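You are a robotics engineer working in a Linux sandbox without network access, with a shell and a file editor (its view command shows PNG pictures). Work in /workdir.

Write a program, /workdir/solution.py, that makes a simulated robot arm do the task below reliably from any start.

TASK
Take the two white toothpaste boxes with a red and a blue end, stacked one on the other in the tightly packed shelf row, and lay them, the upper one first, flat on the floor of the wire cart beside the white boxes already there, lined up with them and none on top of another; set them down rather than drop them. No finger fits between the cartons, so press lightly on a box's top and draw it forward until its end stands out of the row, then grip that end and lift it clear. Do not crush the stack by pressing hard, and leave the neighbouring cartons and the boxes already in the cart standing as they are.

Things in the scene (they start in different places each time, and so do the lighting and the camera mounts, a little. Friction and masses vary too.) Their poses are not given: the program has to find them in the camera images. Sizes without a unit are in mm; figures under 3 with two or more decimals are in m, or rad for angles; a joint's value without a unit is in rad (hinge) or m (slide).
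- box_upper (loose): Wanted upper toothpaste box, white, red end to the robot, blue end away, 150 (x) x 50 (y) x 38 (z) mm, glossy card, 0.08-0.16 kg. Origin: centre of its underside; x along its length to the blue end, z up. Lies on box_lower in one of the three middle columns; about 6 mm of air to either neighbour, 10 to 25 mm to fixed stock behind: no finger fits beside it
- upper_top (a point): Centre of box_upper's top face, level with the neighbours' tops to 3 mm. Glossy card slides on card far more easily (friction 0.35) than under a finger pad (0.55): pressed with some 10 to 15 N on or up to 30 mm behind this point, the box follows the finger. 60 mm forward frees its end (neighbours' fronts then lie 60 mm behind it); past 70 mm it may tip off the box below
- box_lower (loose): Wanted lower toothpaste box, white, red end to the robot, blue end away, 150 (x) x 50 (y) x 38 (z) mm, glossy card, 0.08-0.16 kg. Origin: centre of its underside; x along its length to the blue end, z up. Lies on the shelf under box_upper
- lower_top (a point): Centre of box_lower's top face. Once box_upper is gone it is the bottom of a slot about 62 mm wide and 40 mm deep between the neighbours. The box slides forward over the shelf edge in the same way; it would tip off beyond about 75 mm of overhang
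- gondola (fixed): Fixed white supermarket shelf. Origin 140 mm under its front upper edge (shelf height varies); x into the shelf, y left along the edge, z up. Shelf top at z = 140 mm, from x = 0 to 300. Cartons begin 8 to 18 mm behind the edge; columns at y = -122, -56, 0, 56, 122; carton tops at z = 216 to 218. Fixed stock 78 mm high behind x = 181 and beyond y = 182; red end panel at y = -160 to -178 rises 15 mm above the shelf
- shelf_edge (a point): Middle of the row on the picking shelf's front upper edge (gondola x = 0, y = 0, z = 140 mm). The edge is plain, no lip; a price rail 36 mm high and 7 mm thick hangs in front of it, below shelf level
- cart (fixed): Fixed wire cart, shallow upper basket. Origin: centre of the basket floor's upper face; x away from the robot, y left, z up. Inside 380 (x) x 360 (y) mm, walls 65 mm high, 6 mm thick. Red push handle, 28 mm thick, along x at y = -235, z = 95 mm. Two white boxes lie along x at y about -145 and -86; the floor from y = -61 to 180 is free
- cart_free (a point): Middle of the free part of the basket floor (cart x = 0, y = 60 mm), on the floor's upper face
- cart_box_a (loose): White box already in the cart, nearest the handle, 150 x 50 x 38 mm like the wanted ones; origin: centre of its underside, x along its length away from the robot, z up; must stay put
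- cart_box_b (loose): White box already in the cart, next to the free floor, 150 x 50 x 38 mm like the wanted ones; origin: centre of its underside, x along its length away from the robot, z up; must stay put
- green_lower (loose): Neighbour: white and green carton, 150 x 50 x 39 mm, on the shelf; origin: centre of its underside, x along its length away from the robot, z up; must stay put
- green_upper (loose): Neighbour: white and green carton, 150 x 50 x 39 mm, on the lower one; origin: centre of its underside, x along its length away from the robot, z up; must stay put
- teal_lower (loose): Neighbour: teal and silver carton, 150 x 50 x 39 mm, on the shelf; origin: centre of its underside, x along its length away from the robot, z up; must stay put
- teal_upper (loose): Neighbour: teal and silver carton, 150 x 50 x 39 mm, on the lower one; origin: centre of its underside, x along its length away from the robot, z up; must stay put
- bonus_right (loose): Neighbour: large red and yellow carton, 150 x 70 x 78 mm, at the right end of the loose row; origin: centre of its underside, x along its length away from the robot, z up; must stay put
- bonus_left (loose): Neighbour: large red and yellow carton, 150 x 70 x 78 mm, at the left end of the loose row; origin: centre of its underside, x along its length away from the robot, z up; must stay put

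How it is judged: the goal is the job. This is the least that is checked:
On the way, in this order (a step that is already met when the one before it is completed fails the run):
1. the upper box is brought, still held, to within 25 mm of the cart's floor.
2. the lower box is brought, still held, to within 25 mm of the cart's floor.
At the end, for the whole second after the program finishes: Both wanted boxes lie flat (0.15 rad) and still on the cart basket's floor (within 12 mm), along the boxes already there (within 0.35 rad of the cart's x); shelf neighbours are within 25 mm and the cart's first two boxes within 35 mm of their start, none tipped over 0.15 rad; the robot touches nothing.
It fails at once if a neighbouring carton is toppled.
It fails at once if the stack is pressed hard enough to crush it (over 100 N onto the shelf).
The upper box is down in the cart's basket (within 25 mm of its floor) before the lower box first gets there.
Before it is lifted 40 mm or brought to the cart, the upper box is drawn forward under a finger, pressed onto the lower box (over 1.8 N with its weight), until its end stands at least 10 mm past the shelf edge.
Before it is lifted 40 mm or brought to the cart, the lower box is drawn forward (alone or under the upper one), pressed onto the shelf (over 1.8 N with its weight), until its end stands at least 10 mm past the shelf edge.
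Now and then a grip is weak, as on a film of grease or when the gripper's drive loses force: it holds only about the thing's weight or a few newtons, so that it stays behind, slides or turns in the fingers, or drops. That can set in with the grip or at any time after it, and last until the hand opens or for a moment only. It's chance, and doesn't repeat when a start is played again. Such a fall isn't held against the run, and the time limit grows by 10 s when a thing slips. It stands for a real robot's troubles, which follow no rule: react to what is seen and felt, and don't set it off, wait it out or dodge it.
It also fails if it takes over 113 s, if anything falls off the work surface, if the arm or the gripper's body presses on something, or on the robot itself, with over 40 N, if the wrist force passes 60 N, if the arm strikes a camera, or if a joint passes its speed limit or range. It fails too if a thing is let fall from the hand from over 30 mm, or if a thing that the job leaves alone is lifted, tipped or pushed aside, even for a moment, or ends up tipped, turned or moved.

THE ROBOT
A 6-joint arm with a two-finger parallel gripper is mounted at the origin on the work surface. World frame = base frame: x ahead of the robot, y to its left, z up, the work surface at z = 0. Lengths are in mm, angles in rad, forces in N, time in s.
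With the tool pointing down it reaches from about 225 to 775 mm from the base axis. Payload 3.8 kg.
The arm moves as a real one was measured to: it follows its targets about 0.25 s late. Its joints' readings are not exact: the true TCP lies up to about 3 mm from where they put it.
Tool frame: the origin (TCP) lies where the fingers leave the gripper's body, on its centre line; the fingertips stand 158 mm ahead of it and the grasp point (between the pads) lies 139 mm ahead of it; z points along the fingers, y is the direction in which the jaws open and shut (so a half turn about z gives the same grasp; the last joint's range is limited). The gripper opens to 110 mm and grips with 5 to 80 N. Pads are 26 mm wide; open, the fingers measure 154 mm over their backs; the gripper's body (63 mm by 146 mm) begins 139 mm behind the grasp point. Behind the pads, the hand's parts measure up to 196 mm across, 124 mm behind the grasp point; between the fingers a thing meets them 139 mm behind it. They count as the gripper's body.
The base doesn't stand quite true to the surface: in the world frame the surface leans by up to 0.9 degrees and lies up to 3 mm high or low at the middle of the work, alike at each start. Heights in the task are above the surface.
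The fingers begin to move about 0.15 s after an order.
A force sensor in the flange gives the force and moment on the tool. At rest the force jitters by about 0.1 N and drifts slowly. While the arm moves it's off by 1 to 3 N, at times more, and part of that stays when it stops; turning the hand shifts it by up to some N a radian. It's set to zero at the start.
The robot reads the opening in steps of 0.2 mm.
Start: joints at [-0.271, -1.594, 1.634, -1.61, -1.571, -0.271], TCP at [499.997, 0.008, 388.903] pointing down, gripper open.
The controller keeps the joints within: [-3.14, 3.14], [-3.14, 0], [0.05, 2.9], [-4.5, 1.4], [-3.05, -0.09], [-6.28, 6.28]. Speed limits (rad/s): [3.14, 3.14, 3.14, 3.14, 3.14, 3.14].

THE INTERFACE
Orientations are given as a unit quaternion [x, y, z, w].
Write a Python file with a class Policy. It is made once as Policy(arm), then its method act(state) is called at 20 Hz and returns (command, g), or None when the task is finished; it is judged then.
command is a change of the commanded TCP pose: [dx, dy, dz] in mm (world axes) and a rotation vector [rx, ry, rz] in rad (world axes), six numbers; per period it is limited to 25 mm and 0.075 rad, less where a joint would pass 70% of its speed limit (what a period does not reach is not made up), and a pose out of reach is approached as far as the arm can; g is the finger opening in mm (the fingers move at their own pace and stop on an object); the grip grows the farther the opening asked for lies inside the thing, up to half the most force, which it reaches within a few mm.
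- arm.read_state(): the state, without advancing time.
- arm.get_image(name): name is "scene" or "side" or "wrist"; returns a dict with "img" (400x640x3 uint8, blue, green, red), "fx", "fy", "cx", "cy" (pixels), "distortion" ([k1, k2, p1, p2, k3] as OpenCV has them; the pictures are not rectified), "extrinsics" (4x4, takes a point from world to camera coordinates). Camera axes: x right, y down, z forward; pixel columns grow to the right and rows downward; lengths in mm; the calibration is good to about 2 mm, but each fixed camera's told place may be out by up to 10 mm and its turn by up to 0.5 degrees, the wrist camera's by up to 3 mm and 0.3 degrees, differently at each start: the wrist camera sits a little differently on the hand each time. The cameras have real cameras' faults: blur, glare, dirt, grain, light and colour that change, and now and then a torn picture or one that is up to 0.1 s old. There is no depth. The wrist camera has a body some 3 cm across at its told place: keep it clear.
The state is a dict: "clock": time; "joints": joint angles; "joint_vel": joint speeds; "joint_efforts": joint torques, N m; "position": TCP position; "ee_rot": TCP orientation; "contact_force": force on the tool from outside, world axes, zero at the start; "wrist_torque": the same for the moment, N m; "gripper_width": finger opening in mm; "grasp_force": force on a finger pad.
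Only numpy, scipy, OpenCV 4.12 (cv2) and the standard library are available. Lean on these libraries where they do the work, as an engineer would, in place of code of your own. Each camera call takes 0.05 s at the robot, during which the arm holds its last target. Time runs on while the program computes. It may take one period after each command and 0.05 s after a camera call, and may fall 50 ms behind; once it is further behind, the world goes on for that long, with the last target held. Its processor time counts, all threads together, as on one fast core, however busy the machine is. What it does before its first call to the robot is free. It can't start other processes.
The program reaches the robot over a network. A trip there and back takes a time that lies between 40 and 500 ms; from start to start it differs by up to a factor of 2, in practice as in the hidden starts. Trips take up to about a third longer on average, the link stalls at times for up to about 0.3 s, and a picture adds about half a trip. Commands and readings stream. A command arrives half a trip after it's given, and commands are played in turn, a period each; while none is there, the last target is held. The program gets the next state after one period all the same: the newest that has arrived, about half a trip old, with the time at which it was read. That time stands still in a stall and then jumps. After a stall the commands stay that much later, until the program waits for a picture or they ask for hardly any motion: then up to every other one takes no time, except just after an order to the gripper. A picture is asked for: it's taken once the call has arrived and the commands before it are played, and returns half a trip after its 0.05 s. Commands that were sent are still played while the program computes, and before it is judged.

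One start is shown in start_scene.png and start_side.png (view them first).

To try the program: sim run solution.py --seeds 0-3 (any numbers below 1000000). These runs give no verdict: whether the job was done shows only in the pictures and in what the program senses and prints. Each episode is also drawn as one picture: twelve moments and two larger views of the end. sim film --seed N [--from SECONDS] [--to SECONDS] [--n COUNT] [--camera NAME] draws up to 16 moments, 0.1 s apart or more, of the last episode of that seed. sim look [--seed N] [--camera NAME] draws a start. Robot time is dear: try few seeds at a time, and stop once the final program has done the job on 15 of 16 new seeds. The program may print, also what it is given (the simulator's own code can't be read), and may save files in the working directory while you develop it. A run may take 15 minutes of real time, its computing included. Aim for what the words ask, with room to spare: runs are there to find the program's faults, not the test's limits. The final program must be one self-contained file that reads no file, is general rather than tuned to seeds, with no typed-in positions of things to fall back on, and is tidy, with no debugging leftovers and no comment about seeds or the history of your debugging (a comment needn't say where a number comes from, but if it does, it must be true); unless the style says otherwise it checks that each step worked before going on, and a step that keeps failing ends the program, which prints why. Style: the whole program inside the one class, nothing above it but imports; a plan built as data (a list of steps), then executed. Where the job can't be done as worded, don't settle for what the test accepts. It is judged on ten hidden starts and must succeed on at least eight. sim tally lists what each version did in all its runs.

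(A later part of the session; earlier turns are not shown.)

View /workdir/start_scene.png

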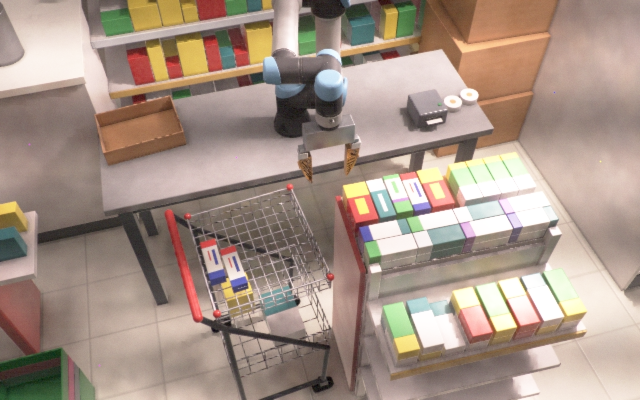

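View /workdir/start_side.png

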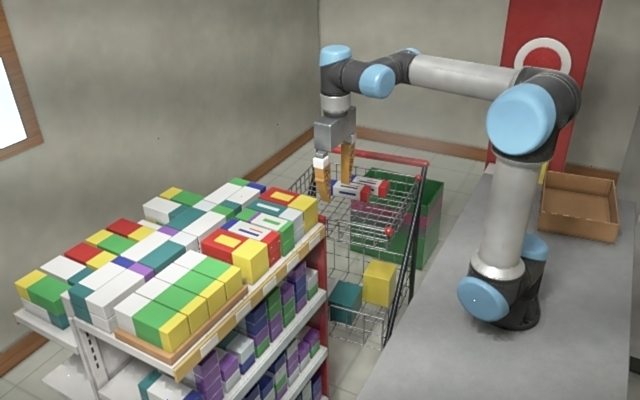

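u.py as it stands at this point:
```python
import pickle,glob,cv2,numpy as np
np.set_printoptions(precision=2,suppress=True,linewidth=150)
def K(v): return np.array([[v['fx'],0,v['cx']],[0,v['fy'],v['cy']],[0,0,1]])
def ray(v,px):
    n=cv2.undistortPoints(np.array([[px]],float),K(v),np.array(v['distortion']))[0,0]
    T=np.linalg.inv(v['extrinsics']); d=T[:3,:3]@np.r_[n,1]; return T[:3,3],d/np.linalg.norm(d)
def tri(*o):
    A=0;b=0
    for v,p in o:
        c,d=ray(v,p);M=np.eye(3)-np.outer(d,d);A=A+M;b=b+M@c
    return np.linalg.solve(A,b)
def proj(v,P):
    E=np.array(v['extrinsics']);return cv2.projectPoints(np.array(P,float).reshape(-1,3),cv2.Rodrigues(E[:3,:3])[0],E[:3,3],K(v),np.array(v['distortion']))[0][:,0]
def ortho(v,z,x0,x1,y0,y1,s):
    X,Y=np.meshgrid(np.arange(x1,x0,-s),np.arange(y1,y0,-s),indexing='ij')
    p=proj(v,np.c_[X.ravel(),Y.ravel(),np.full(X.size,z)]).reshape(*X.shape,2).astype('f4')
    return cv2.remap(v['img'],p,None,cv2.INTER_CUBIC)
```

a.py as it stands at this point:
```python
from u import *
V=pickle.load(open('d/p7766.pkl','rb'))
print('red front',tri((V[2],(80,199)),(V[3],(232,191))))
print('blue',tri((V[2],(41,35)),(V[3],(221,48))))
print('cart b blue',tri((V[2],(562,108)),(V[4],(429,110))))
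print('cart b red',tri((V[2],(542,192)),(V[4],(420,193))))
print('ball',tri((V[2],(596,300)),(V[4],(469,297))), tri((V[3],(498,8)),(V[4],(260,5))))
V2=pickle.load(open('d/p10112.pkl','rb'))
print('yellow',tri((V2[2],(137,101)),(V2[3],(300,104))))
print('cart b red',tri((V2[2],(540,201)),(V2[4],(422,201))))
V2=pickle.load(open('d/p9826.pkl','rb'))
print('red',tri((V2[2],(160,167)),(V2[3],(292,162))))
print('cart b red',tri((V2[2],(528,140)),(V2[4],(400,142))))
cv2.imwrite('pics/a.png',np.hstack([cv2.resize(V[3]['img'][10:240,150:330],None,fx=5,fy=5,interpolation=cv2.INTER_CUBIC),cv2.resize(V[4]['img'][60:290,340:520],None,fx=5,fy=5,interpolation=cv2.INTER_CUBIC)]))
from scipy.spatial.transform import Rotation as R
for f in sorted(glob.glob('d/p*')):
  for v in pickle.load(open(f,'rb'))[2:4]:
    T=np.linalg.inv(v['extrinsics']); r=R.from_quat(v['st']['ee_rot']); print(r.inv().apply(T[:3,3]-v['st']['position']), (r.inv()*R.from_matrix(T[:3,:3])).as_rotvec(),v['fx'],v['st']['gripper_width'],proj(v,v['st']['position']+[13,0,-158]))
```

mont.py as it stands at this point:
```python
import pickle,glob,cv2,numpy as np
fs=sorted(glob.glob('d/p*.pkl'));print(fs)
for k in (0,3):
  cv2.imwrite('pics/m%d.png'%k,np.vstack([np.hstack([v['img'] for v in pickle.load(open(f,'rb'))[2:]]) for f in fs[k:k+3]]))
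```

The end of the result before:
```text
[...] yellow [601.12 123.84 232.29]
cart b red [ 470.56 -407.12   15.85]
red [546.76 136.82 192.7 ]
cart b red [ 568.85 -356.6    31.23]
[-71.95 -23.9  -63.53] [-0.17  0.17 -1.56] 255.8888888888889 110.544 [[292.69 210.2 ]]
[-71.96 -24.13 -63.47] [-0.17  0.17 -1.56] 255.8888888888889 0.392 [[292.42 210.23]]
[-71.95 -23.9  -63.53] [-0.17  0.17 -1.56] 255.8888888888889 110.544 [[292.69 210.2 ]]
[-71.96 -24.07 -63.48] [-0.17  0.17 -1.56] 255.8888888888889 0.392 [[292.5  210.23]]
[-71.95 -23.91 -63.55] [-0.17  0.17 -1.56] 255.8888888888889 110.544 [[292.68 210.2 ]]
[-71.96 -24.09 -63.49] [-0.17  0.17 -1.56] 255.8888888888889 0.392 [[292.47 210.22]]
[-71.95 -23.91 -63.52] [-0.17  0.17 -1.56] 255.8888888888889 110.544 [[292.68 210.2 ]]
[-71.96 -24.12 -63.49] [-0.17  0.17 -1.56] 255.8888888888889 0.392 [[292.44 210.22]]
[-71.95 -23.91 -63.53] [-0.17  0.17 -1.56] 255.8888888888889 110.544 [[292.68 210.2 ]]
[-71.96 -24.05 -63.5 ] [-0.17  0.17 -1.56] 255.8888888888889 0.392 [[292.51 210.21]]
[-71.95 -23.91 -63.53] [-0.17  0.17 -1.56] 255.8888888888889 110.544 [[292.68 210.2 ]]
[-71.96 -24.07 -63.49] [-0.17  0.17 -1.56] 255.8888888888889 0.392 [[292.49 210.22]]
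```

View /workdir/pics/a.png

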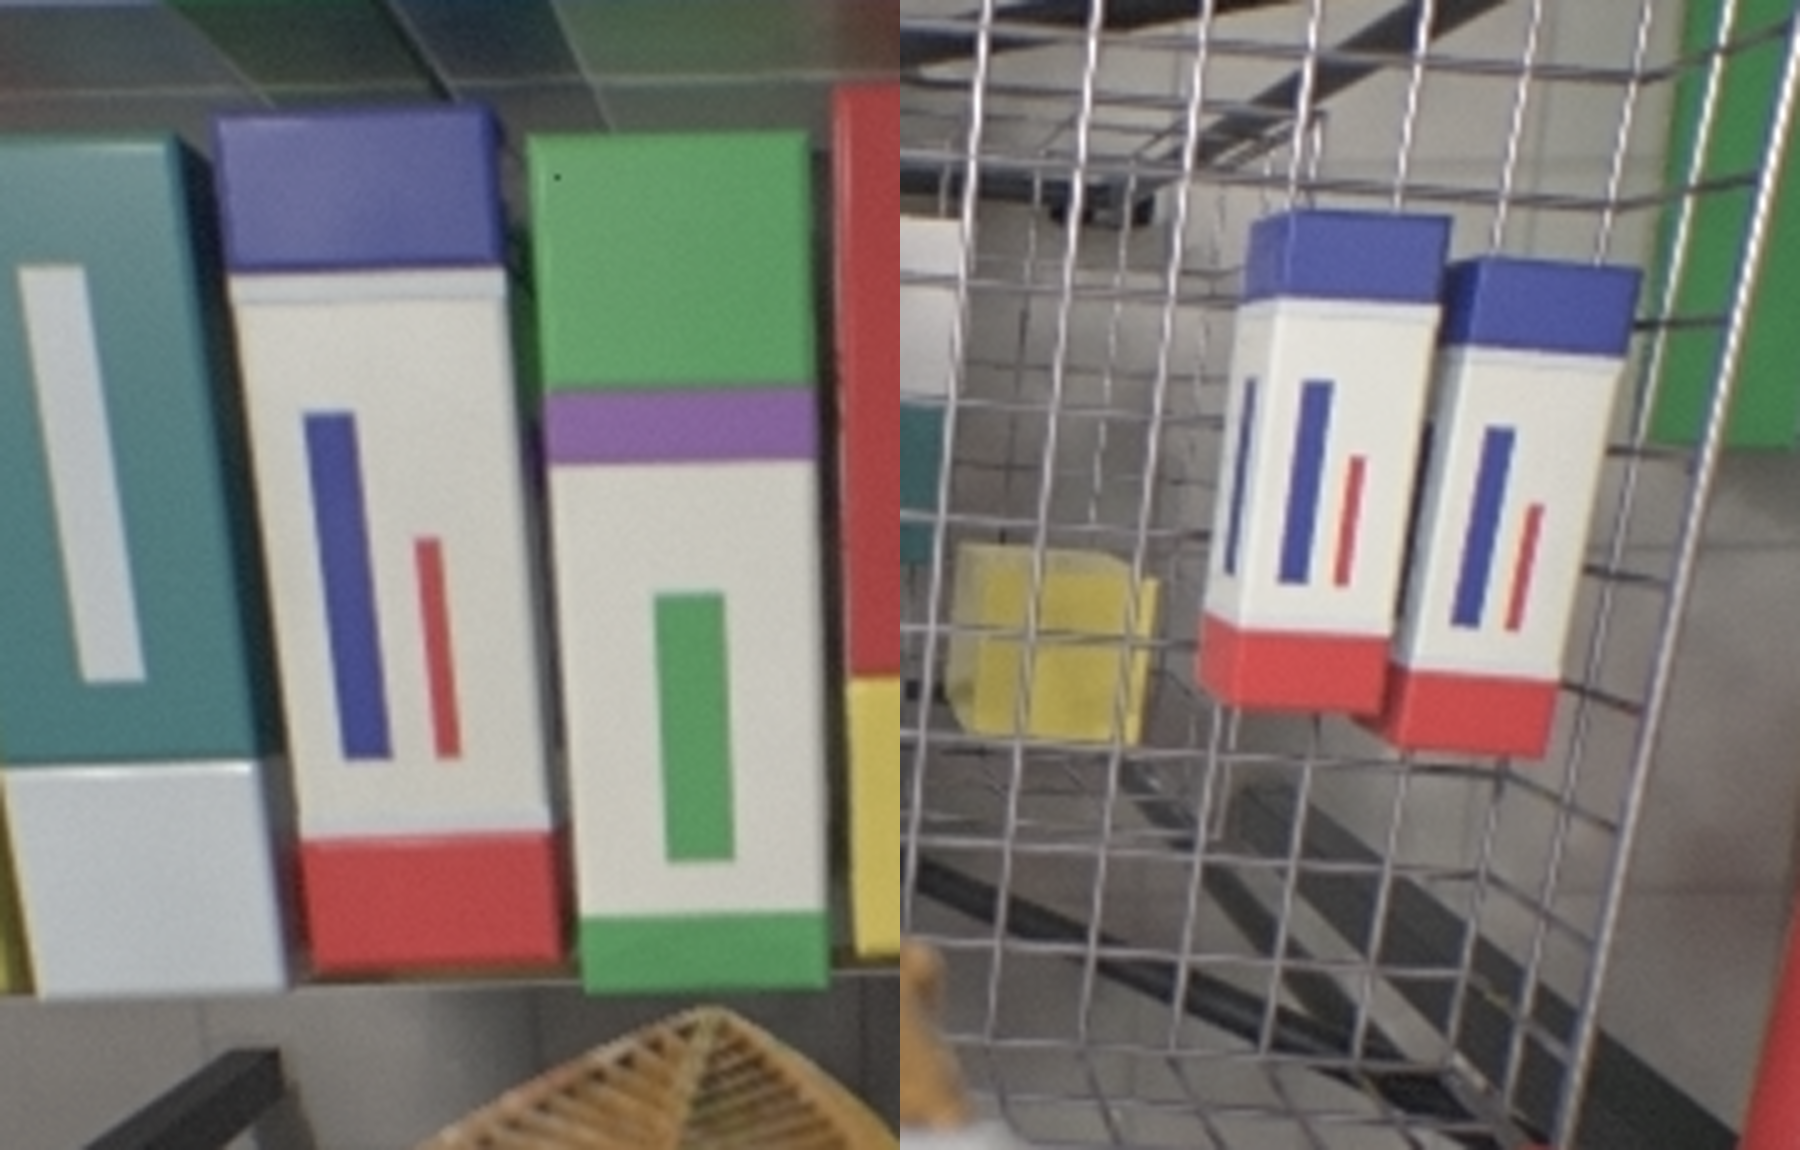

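```bash
cd /workdir; cat > a.py <<'E'
from u import *
V=pickle.load(open('d/p7766.pkl','rb'));v=V[3]
f=lambda p:(np.array(p,float)+.5)/5-.5+[150,10]
c=f([(213,108),(494,101),(562,966),(311,975)])
und=lambda p:cv2.undistortPoints(p.reshape(-1,1,2),K(v),v['distortion'])
H,_=cv2.findHomography(und(c),np.array([(75,25),(75,-25),(-75,-25),(-75,25)],float))
print(cv2.perspectiveTransform(und(f([(232,276),(503,267),(302,841),(551,831),(303,412),(354,411),(392,758),(344,760),(415,539),(440,538),(461,757),(438,758)])),H)[:,0])
v=V[4]
f=lambda p:(np.array(p,float)-[900,0]+.5)/5-.5+[340,60]
c=f([(1291,210),(1452,216),(1381,712),(1236,710)])
H,_=cv2.findHomography(und(c),np.array([(75,25),(75,-25),(-75,-25),(-75,25)],float))
print(cv2.perspectiveTransform(und(f([(1281,298),(1440,303),(1245,630),(1392,635),(1303,381),(1335,381),(1308,584),(1279,583),(1350,457),(1366,457),(1349,587),(1334,587)])),H)[:,0])
c=f([(1291,210),(1250,228),(1199,672),(1236,710)])
H,_=cv2.findHomography(und(c),np.array([(75,19),(75,-19),(-75,-19),(-75,19)],float))
print(cv2.perspectiveTransform(und(f([(1246,380),(1257,377),(1234,576),(1224,572)])),H)[:,0])
ims=[]
for f in sorted(glob.glob('d/p*')):
  V=pickle.load(open(f,'rb'))
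  ims.append(cv2.resize(np.hstack([V[2]['img'][195:240,200:385],V[3]['img'][195:240,260:325],V[4]['img'][195:240,260:325]]),None,fx=5,fy=5,interpolation=cv2.INTER_CUBIC))
cv2.imwrite('pics/a.png',np.vstack(ims))
E
python3 a.py
```

View /workdir/pics/a.png

```text
[[ 48.55  25.08]
 [ 48.81 -24.22]
 [-49.56  23.87]
 [-49.29 -24.89]
 [ 26.    14.88]
 [ 25.92   5.47]
 [-34.83   4.78]
 [-34.9   14.07]
 [  3.91  -3.58]
 [  3.95  -8.3 ]
 [-35.06  -8.57]
 [-35.11  -4.1 ]]
[[ 50.88  25.07]
 [ 50.96 -25.19]
 [-48.75  24.9 ]
 [-49.53 -25.03]
 [ 27.56  15.13]
 [ 27.84   4.91]
 [-33.7    5.57]
 [-33.57  15.29]
 [  5.62  -3.03]
 [  5.75  -8.25]
 [-34.4   -8.29]
 [-34.49  -3.26]]
[[ 21.9   -5.  ]
 [ 22.89   5.23]
 [-39.34   4.54]
 [-39.98  -5.28]]
```

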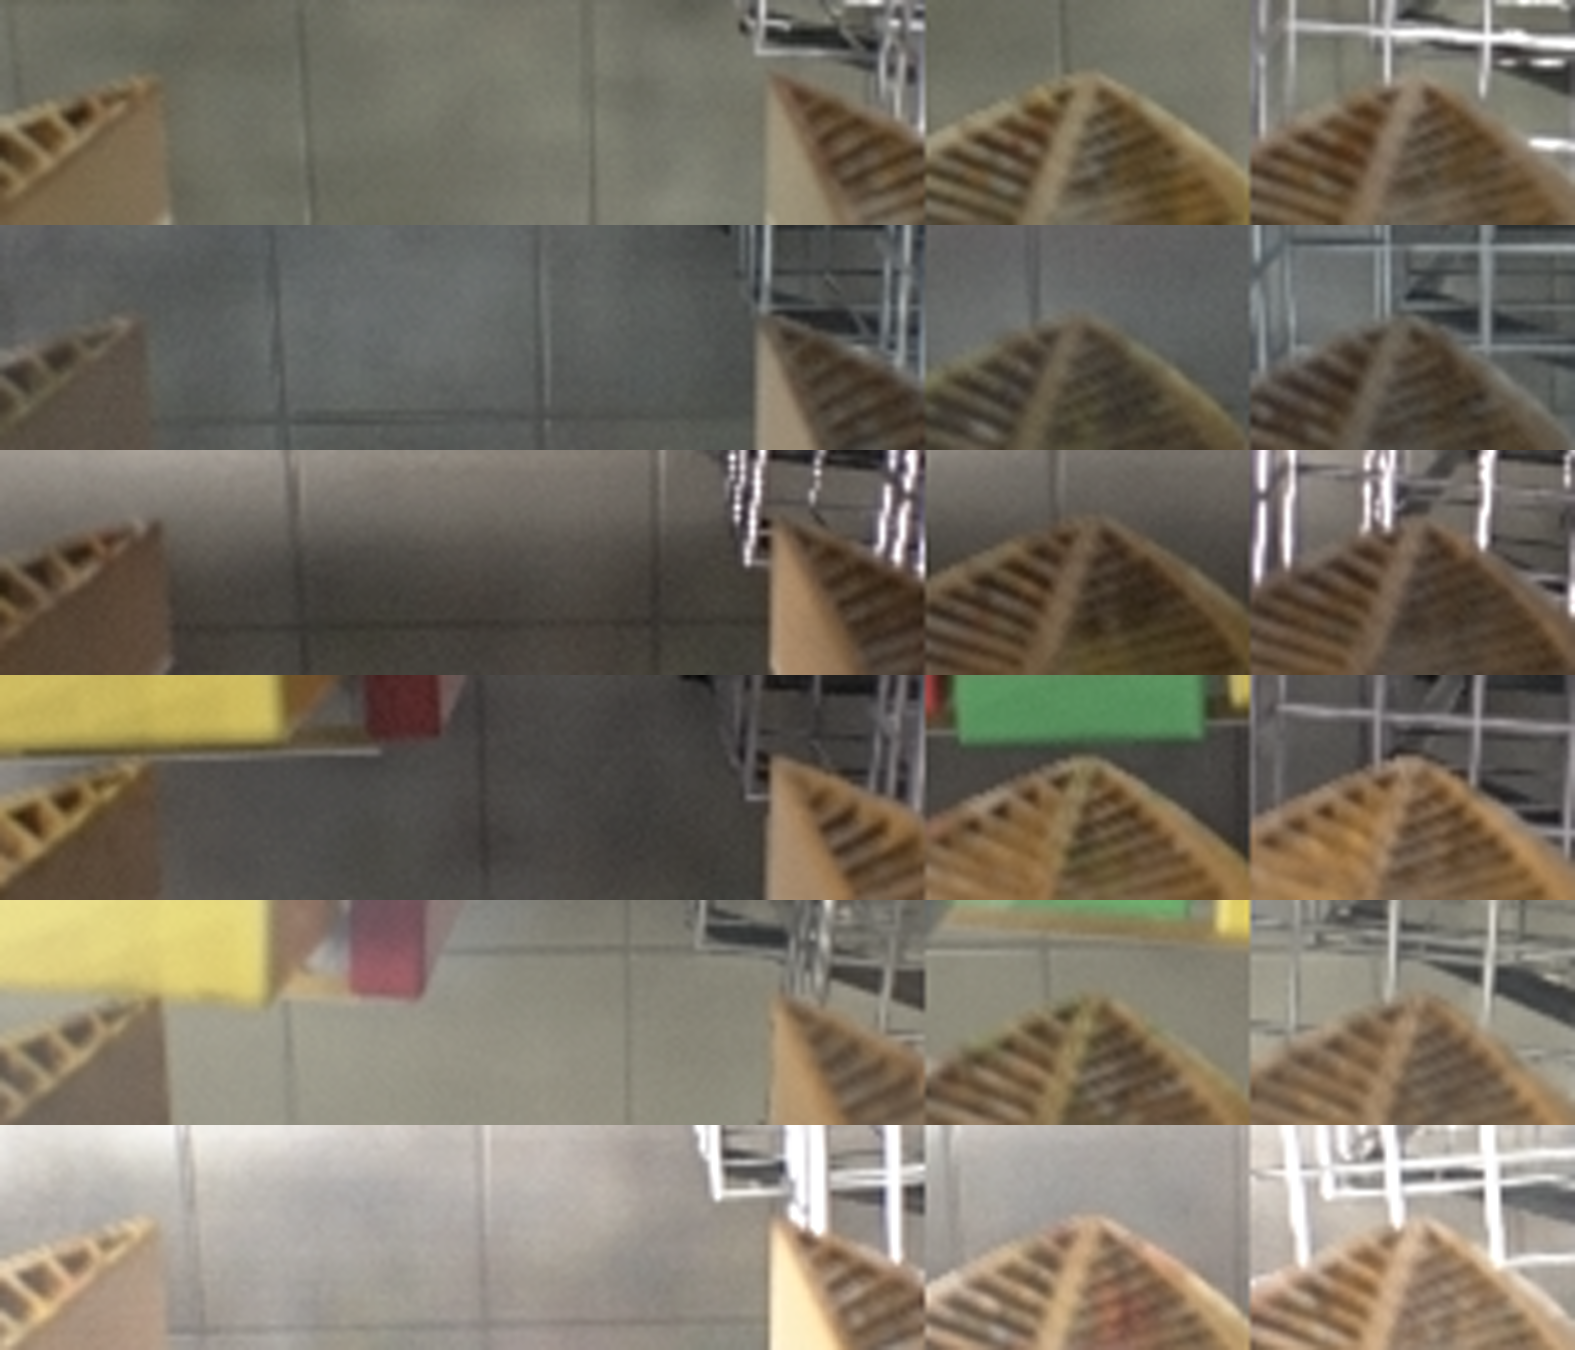

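```bash
cd /workdir; cat > head.py <<'E'
from types import SimpleNamespace

import cv2
import numpy as np
from scipy.ndimage import map_coordinates
from scipy.optimize import least_squares
from scipy.spatial.transform import Rotation


class Policy:
    """Moves two stacked toothpaste boxes from a packed shelf row into a cart.

    The plan is a list of steps. Each step is a generator that yields one command
    per period and raises StepFailed if its check fails; the plan says where to
    resume then. Boxes are found by fitting their print to wrist pictures. A box
    pose is the centre `p` of the face that looks up and axes `R` (x to the blue
    end, z out of that face). Units are mm, rad, N and s.
    """

    class StepFailed(Exception):
        """A step's check failed; the message says why."""

    LENGTH = 150.0
    BLUE, RED = 0, 1
    # Printed patches as (colour, x from, x to, y from, y to), from the face's centre.
    END_X = 49.5
    FACES = {
        "top": SimpleNamespace(width=50.0, height=38.0, stripes=[
            (BLUE, -34.5, 26.5, 5.0, 15.0), (RED, -34.5, 4.5, -8.4, -3.5)]),
        "side": SimpleNamespace(width=38.0, height=50.0, stripes=[
            (BLUE, -34.5, 26.5, -5.0, 5.0)]),
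        "bottom": SimpleNamespace(width=50.0, height=38.0, stripes=[]),
    }

    PERIOD = 0.05
    FINGER = 158.0          # TCP to fingertips
    PAD_HALF = 13.0
E
cat > vis.py <<'E'

    # ------------------------------------------------------------------ vision

    def make_view(self, shot):
        """A picture as camera geometry plus blueness and redness maps."""
        img = cv2.GaussianBlur(shot["img"].astype(np.float32), (0, 0), 0.7)
        b, g, r = cv2.split(img)
        to_world = np.linalg.inv(shot["extrinsics"])
        return SimpleNamespace(
            img=img, R=to_world[:3, :3],
            origin=to_world[:3, 3] + to_world[:3, :3] @ self.mount_error,
            K=np.array([[shot["fx"], 0, shot["cx"]], [0, shot["fy"], shot["cy"]], [0, 0, 1]]),
            distortion=np.asarray(shot["distortion"], float),
            colour=(b - np.maximum(g, r), r - g - np.abs(g - b)))

    @staticmethod
    def project(view, points):
        local = (np.reshape(points, (-1, 3)) - view.origin) @ view.R
        return cv2.projectPoints(local, np.zeros(3), np.zeros(3), view.K, view.distortion)[0][:, 0]

    @staticmethod
    def rays(view, pixels):
        """World directions through the pixels, scaled to descend by 1."""
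        flat = cv2.undistortPoints(np.array(pixels, float)[:, None], view.K, view.distortion)[:, 0]
        rays = np.c_[flat, np.ones(len(flat))] @ view.R.T
        return rays / -rays[:, 2:]

    @staticmethod
    def sample(channel, pixels):
        return map_coordinates(channel, [pixels[..., 1], pixels[..., 0]], order=1, mode="nearest")

    @staticmethod
    def make_box(p, yaw, pitch=0.0, face="top"):
        """A positive pitch lowers the blue end."""
        return SimpleNamespace(p=np.array(p, float), yaw=yaw, pitch=pitch, face=face, score=0.0,
                               R=Rotation.from_euler("ZY", [yaw, pitch]).as_matrix())

    def patches(self, face):
        half, end = self.FACES[face].width / 2, self.LENGTH / 2
        return [(self.BLUE, self.END_X, end, -half, half),
                (self.RED, -end, -self.END_X, -half, half)] + self.FACES[face].stripes

    def build_model(self, face):
        """Points on a face with the colours expected there, and points on its colour edges."""
        half, end = self.FACES[face].width / 2, self.LENGTH / 2
        x, y = (a.ravel() for a in np.meshgrid(
            [-70, -55, -43, -29, -20, -10, -1, 10, 21, 33, 43, 55, 70],
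            [-20, -14, -6, 0.5, 8.5, 11.5, 20] if face != "side" else [-15, -10, -1.5, 1.5, 10, 15]))
        paint, edges = np.zeros((2, x.size)), []
        for colour, x0, x1, y0, y1 in self.patches(face):
            paint[colour, (x > x0) & (x < x1) & (y > y0) & (y < y1)] = 1
            for u in np.linspace(y0, y1, max(3, int((y1 - y0) / 5)))[1:-1]:
                edges += [(x0, u, 0, -1, 0, 0, colour, x0 == -end), (x1, u, 0, 1, 0, 0, colour, x1 == end)]
            for u in np.linspace(x0, x1, int((x1 - x0) / 5))[1:-1]:
                edges += [(u, y0, 0, 0, -1, 0, colour, y0 == -half), (u, y1, 0, 0, 1, 0, colour, y1 == half)]
        edges = np.array(edges, float)
        return SimpleNamespace(grid=np.c_[x, y, 0 * x], paint=paint, points=edges[:, :3],
                               normals=edges[:, 3:6], colour=edges[:, 6], outer=edges[:, 7] > 0)

    def match(self, view, box):
        """Correlation of the picture with the box's print, in the worse of the two colours."""
        model = self.models[box.face]
        pixels = self.project(view, box.p + model.grid @ box.R.T)
        scores = []
        for channel, paint in zip(view.colour, model.paint):
            seen = np.maximum(self.sample(channel, pixels), 0)
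            scores.append(np.mean(seen * (paint - paint.mean())) / (np.hypot(seen.std(), 2) * paint.std()))
        return min(scores)

    def refine(self, view, box, free_pitch=False):
        """Fits a roughly known box's printed edges to the colour edges in the picture."""
        model = self.models[box.face]
        for reach in (5.0, 3.0, 2.0):
            points, normals = box.p + model.points @ box.R.T, model.normals @ box.R.T
            pixels = self.project(view, points)
            across = self.project(view, points + normals) - pixels
            along = self.project(view, points + np.cross(box.R[:, 2], normals)) - pixels
            square = along[:, ::-1] * [1, -1] / (np.linalg.norm(along, axis=1, keepdims=True) + 1e-9)
            across = square * np.sign(np.sum(square * across, axis=1, keepdims=True))
            offsets = np.arange(-reach - 0.75, reach + 0.8, 0.25)
            line = pixels[:, None] + offsets[:, None] * across[:, None]
            profile = np.where(model.colour[:, None] == self.BLUE,
                               *(np.maximum(self.sample(c, line), -10) for c in view.colour))
            fall = profile[:, :-6] - profile[:, 6:]
            found = pixels + offsets[3:-3][fall.argmax(1), None] * across
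            # Where a flank of the box is in sight, the face's rim is no colour edge.
            flank_seen = model.outer & (np.sum((view.origin - points) * normals, axis=1) > 4)
            use = (fall.max(1) > 6) & ~flank_seen
            if use.sum() < 15:
                break
            start = np.r_[box.p, box.yaw * 100, box.pitch * 100]

            def posed(q, box=box):
                return self.make_box(q[:3], q[3] / 100, q[4] / 100 if free_pitch else box.pitch, box.face)

            def misfit(q):
                trial = posed(q)
                error = self.project(view, trial.p + model.points[use] @ trial.R.T) - found[use]
                return np.r_[np.sum(error * across[use], axis=1), 0.02 * (q - start)]

            box = posed(least_squares(misfit, start, loss="soft_l1", f_scale=0.4, ftol=1e-3, max_nfev=12).x)
        box.score = self.match(view, box)
        return box

    @staticmethod
    def blobs(view, colour):
        """Outlines of blue or red regions, cut at several saturations to cope with glare."""
        saturation = view.colour[colour] / (view.img.max(axis=2) + 20)
        for level in (0.08, 0.17, 0.28):
            outlines = cv2.findContours((saturation > level).astype(np.uint8),
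                                        cv2.RETR_LIST, cv2.CHAIN_APPROX_SIMPLE)[0]
            yield from (o[:, 0] for o in outlines if 15 < cv2.contourArea(o) < 8000)

    def guesses(self, view, faces, z_range):
        """Level box poses that would explain a blue region as the stripe or as the blue end."""
        for outline in self.blobs(view, self.BLUE):
            corners = cv2.boxPoints(cv2.minAreaRect(np.float32(self.rays(view, outline)[:, :2] * 1000))) / 1000
            short, long = sorted((corners[1] - corners[0], corners[2] - corners[1]), key=np.linalg.norm)
            size = np.linalg.norm([short, long], axis=1) + 0.5 / view.K[0, 0]
            heading = np.arctan2(long[1], long[0])
            for face in faces:
                for colour, x0, x1, y0, y1 in self.patches(face):
                    true = sorted((x1 - x0, y1 - y0))
                    depth = true[1] / size[1]
                    centre = view.origin + depth * np.r_[corners.mean(0), -1]
                    if colour != self.BLUE or not 0.6 < size[0] * depth / true[0] < 1.7:
                        continue
                    if not z_range[0] - 0.4 * depth < centre[2] < z_range[1] + 0.4 * depth:
                        continue
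                    depth = view.origin[2] - np.clip(centre[2], *z_range)
                    centre = view.origin + depth * np.r_[corners.mean(0), -1]
                    for turn in (0, np.pi):
                        box = self.make_box(centre, heading + turn + (x1 - x0 < y1 - y0) * np.pi / 2, face=face)
                        box.p -= box.R @ [(x0 + x1) / 2, (y0 + y1) / 2, 0]
                        yield box

    def find_boxes(self, view, faces=("top",), z_range=(-np.inf, np.inf)):
        """All level toothpaste boxes in sight, best match first."""
        guesses = list(self.guesses(view, faces, z_range))
        for box in guesses:
            box.score = self.match(view, box)
        fitted = []
        for box in sorted(guesses, key=lambda b: -b.score)[:24]:
            settled = any(f.score > 0.9 and self.same_place(view, f, box) for f in fitted)
            if box.score > 0.35 and not settled:
                fitted.append(self.refine(view, box))
        boxes = []
        for box in sorted(fitted, key=lambda b: -b.score):
            if box.score > self.GOOD_MATCH and not any(self.same_place(view, b, box) for b in boxes):
                box.yaw = self.wrap(box.yaw)
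                boxes.append(box)
        return boxes

    @staticmethod
    def same_place(view, a, b):
        """Whether two poses lie on one line of sight."""
        sight = b.p - view.origin
        return np.linalg.norm(np.cross(a.p - view.origin, sight / np.linalg.norm(sight))) < 25

    @staticmethod
    def wrap(angle, period=2 * np.pi):
        return (angle + period / 2) % period - period / 2

    def fingertip_offset(self, view, apex):
        """How far the camera lies from its told place (camera axes), judged by where the
        wedge of the shut fingers appears; `apex` is where its front corner truly is."""
        run = np.arange(5.0, 26.0)
        outline = np.r_[np.c_[-run, self.WEDGE_SLOPES[0] * run], np.c_[run, self.WEDGE_SLOPES[1] * run]]
        shifts = np.mgrid[-6:6.1:0.25, -6:6.1:0.25].reshape(2, -1).T
        pixels = self.project(view, apex) + shifts[:, None] + outline - [0, self.WEDGE_BLUNT]
        orange = view.img[..., 2] - view.img[..., 1]
        step = np.clip(self.sample(orange, pixels + [0, 1.5]) - self.sample(orange, pixels - [0, 1.5]), -25, 25)
        sides = step.reshape(len(shifts), 2, -1).mean(axis=2)
        best = sides.sum(axis=1).argmax()
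        if sides[best].min() < 3 or np.abs(shifts[best]).max() > 5.5:
            return None
        depth = (apex - view.origin) @ view.R[:, 2]
        return np.r_[-shifts[best] / np.diag(view.K)[:2] * depth, 0]
E
cat > t.py <<'E'
from u import *
import time
exec(open('head.py').read()+"    GOOD_MATCH=.75\n    WEDGE_SLOPES=(.43,.62)\n    WEDGE_BLUNT=1.0\n"+open('vis.py').read())
P=Policy();P.mount_error=np.zeros(3);P.models={f:P.build_model(f) for f in P.FACES}
acc=[]
for f in sorted(glob.glob('d/p*')):
  print(f)
  for s in pickle.load(open(f,'rb'))[2:]:
    t=time.time();v=P.make_view(s);B=P.find_boxes(v);print(' t %.2f'%(time.time()-t), P.fingertip_offset(v,s['st']['position']+[13,0,-158]))
    for b in B:
      c=P.refine(v,b,True)
      print('    ',b.p,'%.3f %.2f   pitch %.3f z %.1f'%(b.yaw,b.score,c.pitch,c.p[2]))
      if b.p[2]>100:
        X,Y=np.meshgrid(np.arange(-85,85,.2),np.arange(35,-35,-.2))
        p=P.project(v,b.p+np.c_[X.ravel(),Y.ravel(),0*X.ravel()]@b.R.T).reshape(*X.shape,2).astype('f4')
        im=cv2.remap(s['img'],p,None,cv2.INTER_CUBIC)
        for _,x0,x1,y0,y1 in P.patches('top'): cv2.rectangle(im,(int((x0+85)*5),int((35-y0)*5)),(int((x1+85)*5),int((35-y1)*5)),(0,255,0),1)
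        acc.append(im)
cv2.imwrite('pics/a.png',np.vstack([np.hstack(acc[i:i+2]) for i in range(0,len(acc)-1,2)]))
E
python3 t.py
```

View /workdir/pics/a.png

```text
d/p10112.pkl
 t 0.06 None
     [ 541.5  -396.68   42.65] -0.069 0.96   pitch 0.014 z 42.8
     [ 534.94 -457.12   42.16] -0.061 0.95   pitch 0.027 z 42.1
 t 0.08 [0.45 0.85 0.  ]
     [ 543.72 -394.64   43.56] -0.090 0.94   pitch -0.058 z 44.9
 t 0.05 [0.9  0.64 0.  ]
     [ 538.77 -396.2    45.64] -0.062 0.97   pitch 0.050 z 45.1
     [ 531.81 -457.26   43.73] -0.079 0.96   pitch 0.019 z 43.3
d/p11532.pkl
 t 0.05 None
     [ 557.05 -453.36   45.57] -0.005 0.95   pitch 0.009 z 45.6
     [ 549.57 -391.79   47.03] 0.019 0.95   pitch -0.013 z 47.8
 t 0.11 [ 2.24 -1.91  0.  ]
     [605.05 266.66 200.99] 0.102 0.99   pitch 0.019 z 202.2
     [ 551.43 -388.81   48.29] 0.006 0.93   pitch -0.058 z 52.3
 t 0.06 [ 3.36 -2.34  0.  ]
     [ 546.41 -393.91   46.58] 0.020 0.97   pitch 0.040 z 45.6
     [ 554.21 -454.78   46.04] -0.009 0.96   pitch 0.001 z 46.1
d/p7546.pkl
 t 0.14 None
     [ 522.82 -402.6    42.93] -0.133 0.96   pitch 0.023 z 43.1
     [ 546.59 -462.49   45.24] -0.089 0.95   pitch 0.009 z 45.2
     [620.02 243.16 209.59] -0.022 0.85   pitch -0.010 z 213.6
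 t 0.09 [-0.45  2.55  0.  ]
     [621.48 238.11 215.97] -0.035 0.99   pitch -0.010 z 215.9
     [ 525.09 -397.29   47.34] -0.156 0.94   pitch -0.065 z 50.4
 t 0.07 [-0.22  2.34  0.  ]
     [ 521.63 -401.41   47.21] -0.126 0.97   pitch 0.034 z 46.4
     [ 544.35 -464.96   44.69] -0.083 0.96   pitch 0.019 z 45.0
d/p7766.pkl
 t 0.06 None
     [584.83 191.96 227.69] 0.038 0.99   pitch 0.001 z 227.8
     [ 552.33 -396.66   44.62] -0.052 0.97   pitch 0.012 z 44.6
     [ 538.6  -453.91   45.76] -0.055 0.95   pitch 0.018 z 45.8
 t 0.08 None
     [586.39 192.66 228.24] 0.035 0.99   pitch 0.010 z 228.3
     [ 554.44 -395.52   44.98] -0.067 0.94   pitch -0.036 z 45.2
 t 0.10 [ 1.57 -0.64  0.  ]
     [ 550.18 -395.65   48.45] -0.049 0.97   pitch 0.024 z 48.4
     [ 535.9  -455.09   46.38] -0.075 0.97   pitch -0.001 z 46.4
d/p9239.pkl
 t 0.05 None
     [ 545.98 -368.48   46.08] -0.116 0.97   pitch -0.003 z 46.5
     [ 567.75 -429.19   45.03] -0.082 0.96   pitch 0.001 z 44.8
 t 0.05 [-0.45 -3.4   0.  ]
     [593.84 245.   226.69] -0.076 0.98   pitch 0.009 z 226.8
     [ 547.57 -366.53   47.76] -0.156 0.95   pitch -0.043 z 47.6
 t 0.05 [ 0.67 -2.55  0.  ]
     [ 543.85 -368.62   47.43] -0.113 0.97   pitch 0.032 z 47.3
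     [ 565.63 -429.29   45.75] -0.085 0.97   pitch 0.008 z 45.9
d/p9826.pkl
 t 0.07 None
     [609.01 129.71 196.68] -0.090 0.98   pitch -0.003 z 196.6
     [ 632.83 -349.43   46.7 ] 0.031 0.97   pitch -0.003 z 46.4
     [ 580.38 -411.22   44.49] 0.063 0.97   pitch 0.004 z 44.4
 t 0.08 [-0.45 -1.7   0.  ]
     [610.58 130.56 195.3 ] -0.082 0.99   pitch 0.020 z 196.1
     [ 634.73 -350.39   44.01] 0.042 0.95   pitch 0.002 z 44.2
     [ 581.9  -414.34   41.05] 0.028 0.92   pitch 0.018 z 41.2
 t 0.07 [-0.22 -2.76  0.  ]
     [ 629.34 -349.73   50.27] 0.050 0.94   pitch -0.003 z 50.2
     [ 577.34 -411.42   46.98] 0.061 0.94   pitch -0.004 z 46.8
```

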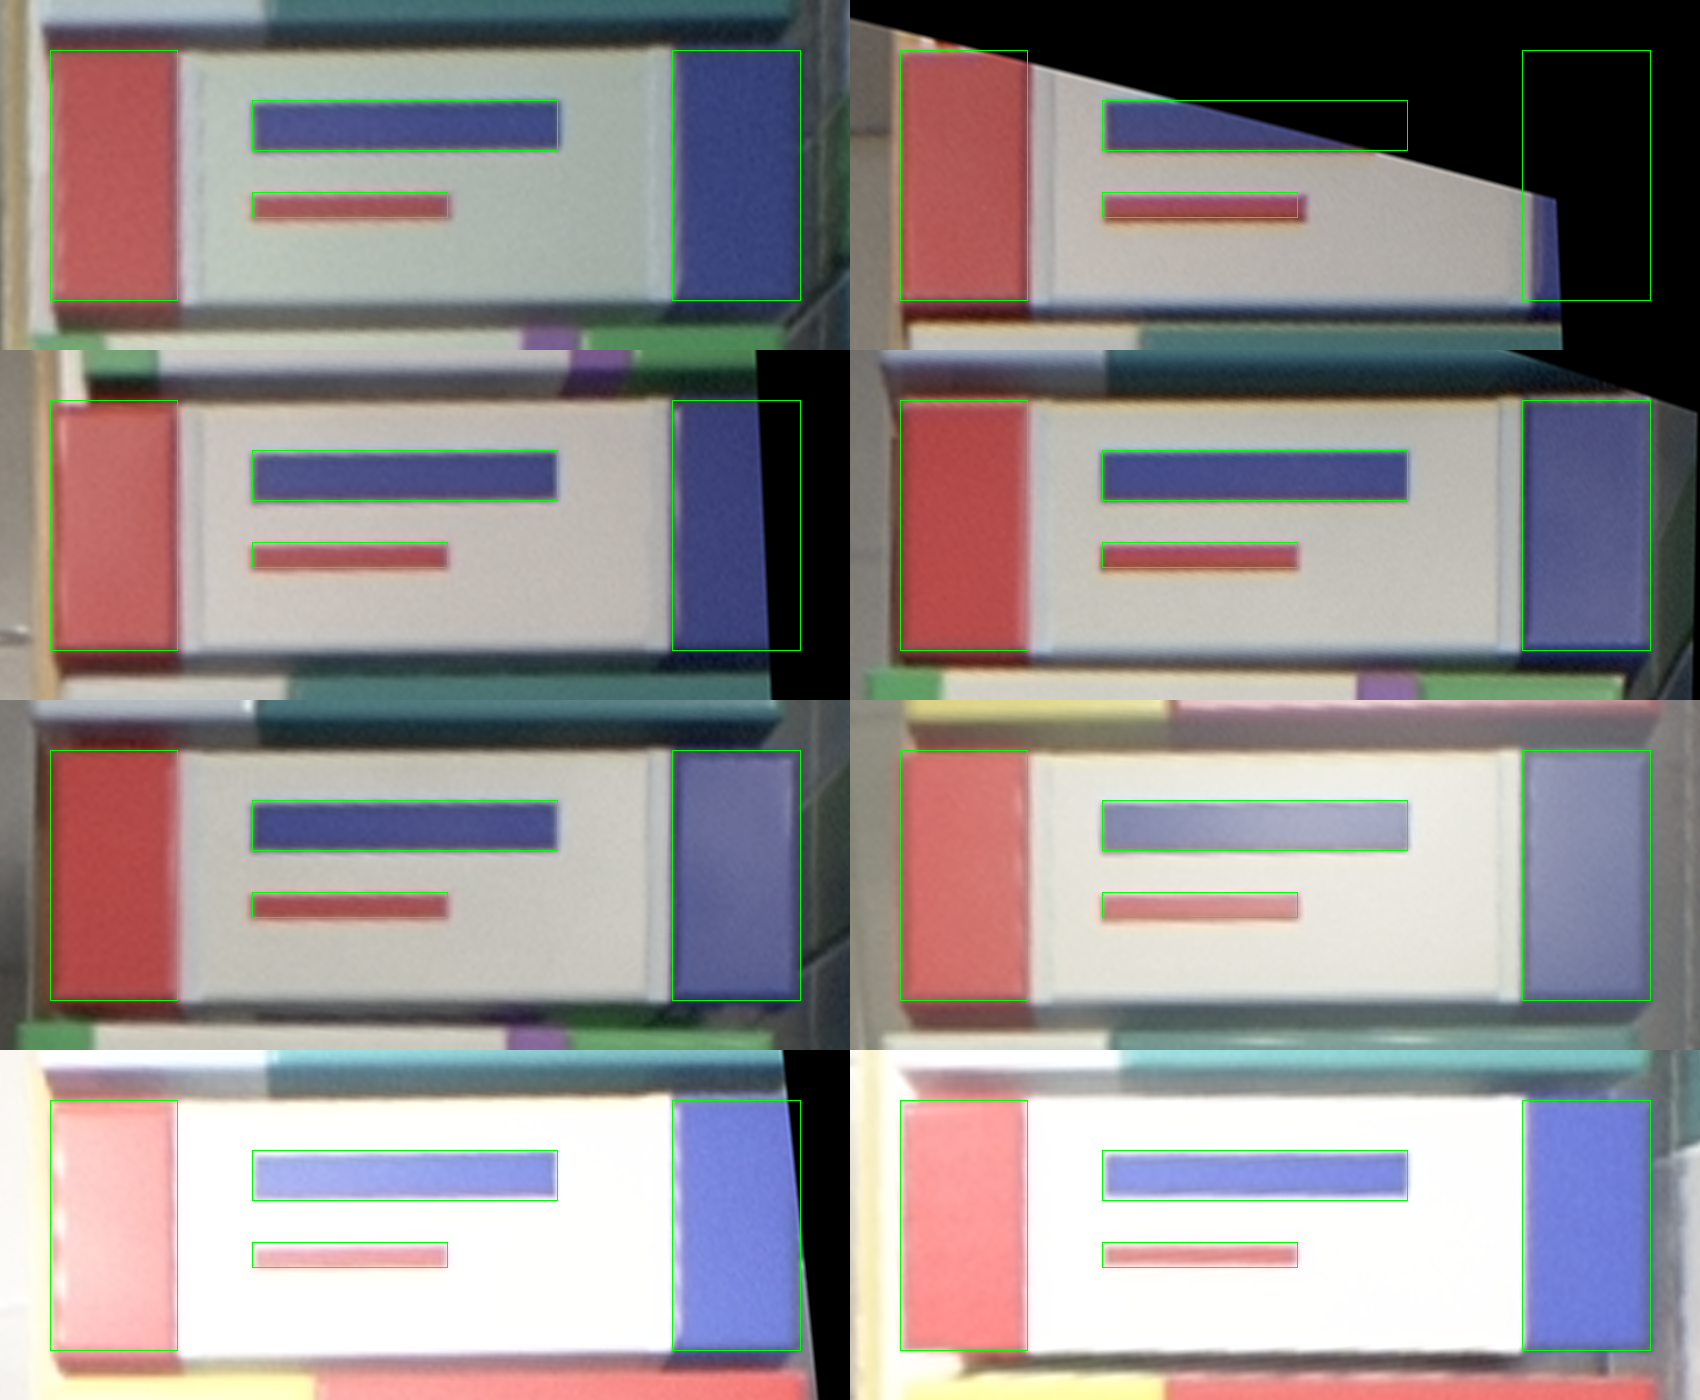

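```bash
cd /workdir; sed -i 's/-8.4, -3.5/-8.5, -3.5/' head.py; cat > mot0.py <<'E'
    GOOD_MATCH=.75
    WEDGE_SLOPES=(.43,.62)
    WEDGE_BLUNT=1.0
    def __init__(self, arm):
        self.arm=arm
        self.models={f:self.build_model(f) for f in self.FACES}
        self.mount_error=np.zeros(3)
        self.run=self.execute(); self.log=[]; self.shots=[]; self.tag=''
    def act(self,state):
        self.state=state
        c=next(self.run,None)
        self.log.append((self.tag,dict(state),self.tip.copy(),self.opening))
        if c is None: pickle.dump((self.log,self.shots),open('d/r%d.pkl'%self.id,'wb')); print(self.id)
        return c
    def seen_tip(self):
        return self.state['position']+Rotation.from_quat(self.state['ee_rot']).apply([0,0,self.FINGER])
    def command(self,tip,hand=None):
        hand=self.hand if hand is None else hand
        up=[0,0,self.FINGER]
        c=np.r_[tip+hand.apply(up)-self.tip-self.hand.apply(up),(hand*self.hand.inv()).as_rotvec()]
        self.tip,self.hand=np.array(tip),hand
        return c,self.opening
    def move(self,tip,yaw=None,speed=250):
        t0,h0=self.tip,self.hand
        turn=np.zeros(3) if yaw is None else (Rotation.from_euler('z',yaw)*h0.inv()).as_rotvec()
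        d=np.linalg.norm(tip-t0)
        n=int(max(1.5*d/speed,np.sqrt(6*d/1200),np.linalg.norm(turn)*1.5)/.05)+1
        for u in np.linspace(0,1,n+1)[1:]:
            s=u*u*(3-2*u)
            yield self.command(t0+s*(tip-t0),Rotation.from_rotvec(s*turn)*h0)
    def wait(self,t):
        for _ in range(int(t/.05)): yield self.command(self.tip)
    def settle(self):
        for _ in range(40):
            yield self.command(self.tip)
            if np.linalg.norm(self.seen_tip()-self.tip)<.6: return
    def snap(self):
        yield from self.settle()
        s=self.arm.get_image('wrist'); self.shots.append((self.tag,s,self.tip,self.hand)); return self.make_view(s)
    def touch(self,f,depth,v=4):
        yield from self.settle(); yield from self.wait(.2)
        f0=self.state['contact_force'][2]; z0=self.tip[2]
        while self.state['contact_force'][2]-f0<f and self.tip[2]>z0-depth:
            yield self.command(self.tip-[0,0,v*.05*(self.seen_tip()[2]-self.tip[2]<2)])
        print('touch',self.seen_tip(),self.tip)
        return f0
    def execute(self):
        self.tip=self.seen_tip(); self.hand=Rotation.identity(); self.opening=0; Z=np.array([0,0,1.])
        self.id=int(abs(self.arm.get_image('scene')['extrinsics'][0][3])*100)
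        yield from self.move(self.tip+110*Z); yield from self.wait(.8)
        v=yield from self.snap()
        o=self.fingertip_offset(v,self.tip+[13,0,0]); print(o)
        if o is not None: self.mount_error=o
        B=self.find_boxes(v); print([(b.p,b.yaw,b.score) for b in B])
        B.sort(key=lambda b:-b.p[1]); box,ref=B[:2]; top=None
        for i in range(2):
            self.tag='look'; self.opening=0
            yield from self.move(np.r_[self.tip[:2],max(self.tip[2],B[0].p[2]+45)])
            yield from self.move(B[0].p+B[0].R@[-95,24,45],box.yaw)
            box=self.find_boxes((yield from self.snap()))[0]; print(box.p,box.yaw,box.score)
            if top is None: top=box
            p=box.p+box.R@[20,0,8]
            yield from self.move(np.r_[p[:2],top.p[2]+15],box.yaw); yield from self.move(p)
            self.tag='touch'
            f0=yield from self.touch(2,16)
            self.tag='press'
            yield self.command(np.r_[self.tip[:2],self.seen_tip()[2]])
            yield from self.wait(.8)
            for _ in range(50):
                yield self.command(self.tip+Z*np.clip((self.state['contact_force'][2]-f0-12)*.003,-.05,.2))
            self.tag='draw'
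            d=62+(box.p-top.p)@top.R[:,0]
            yield from self.move(self.tip-top.R[:,0]*d,speed=40); yield from self.wait(.5)
            self.tag='up'
            yield from self.move(np.r_[self.tip[:2],top.p[2]+20]); self.opening=80
            yield from self.move(top.p+top.R@[-102,0,25]); yield from self.wait(.5)
            box=self.find_boxes((yield from self.snap()))[0]; print(box.p,box.yaw,box.score,(box.p-top.p)@top.R)
            if (box.p-top.p)@top.R[:,0]>-50: return
            g=box.p+box.R@[-102-(box.p-top.p)@top.R[:,0],0,-31]
            self.tag='down'
            yield from self.move(np.r_[g[:2],self.tip[2]],box.yaw); yield from self.move(g,speed=80); yield from self.settle()
            self.tag='grip'; self.opening=40; yield from self.wait(1.5); yield from self.snap()
            self.tag='lift'
            yield from self.move(np.r_[g[:2],top.p[2]+30],speed=100)
            v=yield from self.snap(); print([(b.p-self.tip,b.yaw,b.score) for b in self.find_boxes(v)])
            self.tag='carry'
            q=ref.p+ref.R@((g-box.p)@box.R+[0,78*(i+1),10])
            yield from self.move(np.r_[q[:2],self.tip[2]],ref.yaw,400); yield from self.move(q+120*Z); yield from self.snap(); yield from self.move(q)
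            self.tag='place'
            yield from self.touch(2,20,6); yield from self.wait(.8)
            self.tag='open'; self.opening=62; yield from self.wait(1)
            yield from self.move(q+100*Z)
            v=yield from self.snap(); print([(b.p,b.yaw,b.score) for b in self.find_boxes(v)])
E
(echo "import pickle"; cat head.py mot0.py vis.py; echo "np.set_printoptions(precision=2,suppress=True,legacy='1.25')") > dev.py; sim run dev.py --seeds 0; python3 -c "import matplotlib"
```

```text
seed 0: ran (90.01 s, 0.53 s of it while the program computed)
  peaks (forces smoothed over 0.04 s; joint_speed as a share of its limit): {'wrist_N': 18.85, 'joint_speed': 0.23}
  printed:
    [-0.22 -1.91  0.  ]
    [(array([609.22, 130.8 , 195.58]), -0.08597123311975219, 0.9616513500264274), (array([ 632.75, -347.45,   48.94]), 0.03727083307371348, 0.9516037455121492), (array([ 580.42, -410.48,   44.66]), 0.06793110606857722, 0.9469333123224948)]
    [612.85 130.56 194.92] -0.08516290933913417 0.9869664313297953
    touch [632.84 128.87 193.67] [632.78 128.86 191.72]
    [551.2  134.48 196.61] -0.07956862201749271 0.9656270310329466 [-61.76  -1.35   1.69]
    [(array([40.01, -3.65, 29.91]), -0.08550923314309067, 0.952278257238365), (array([ 125.33, -492.86, -184.81]), 0.0028936360199915967, 0.869011142550975)]
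    touch [ 589.63 -271.01   17.94] [ 589.63 -271.01   15.94]
    [(array([ 630.74, -270.1 ,   49.62]), 0.04135722348215731, 0.9747693367262059), (array([ 631.19, -352.35,   47.09]), 0.042048563126488414, 0.905022365793401), (array([ 578.36, -413.6 ,   46.11]), 0.06336714179639369, 0.7968558058076503)]
    [ 636.49 -265.83   46.31] 0.034148921513705854 0.9617211391079363
    touch [ 656.54 -265.17   45.85] [ 656.48 -265.14   43.91]
    [ 518.   -259.83   43.55] 0.05963413020031272 0.9643826724141364 [ -61.3  -397.05 -151.38]
    [(array([ 152.56,  -87.76, -174.35]), 0.051729038279133555, 0.9574358898470563), (array([ 100.82, -149.15, -178.15]), 0.05995914945312597, 0.9524335976335733), (array([  35.52,    0.05, -173.48]), 0.08576676875820244, 0.9248731369418158)]
    touch [ 586.27 -193.06    9.6 ] [ 586.26 -193.08    7.84]
    [(array([ 632.1 , -351.3 ,   47.74]), 0.045466086088213675, 0.9628100736871706), (array([ 579.74, -411.99,   46.7 ]), 0.06659994111086176, 0.9506624910361579)]
    9826
seed 0 drawn, picture: /workdir/pics/film_8_0.png
1 run
Traceback (most recent call last):
  File "<string>", line 1, in <module>
    import matplotlib
ModuleNotFoundError: No module named 'matplotlib'
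```

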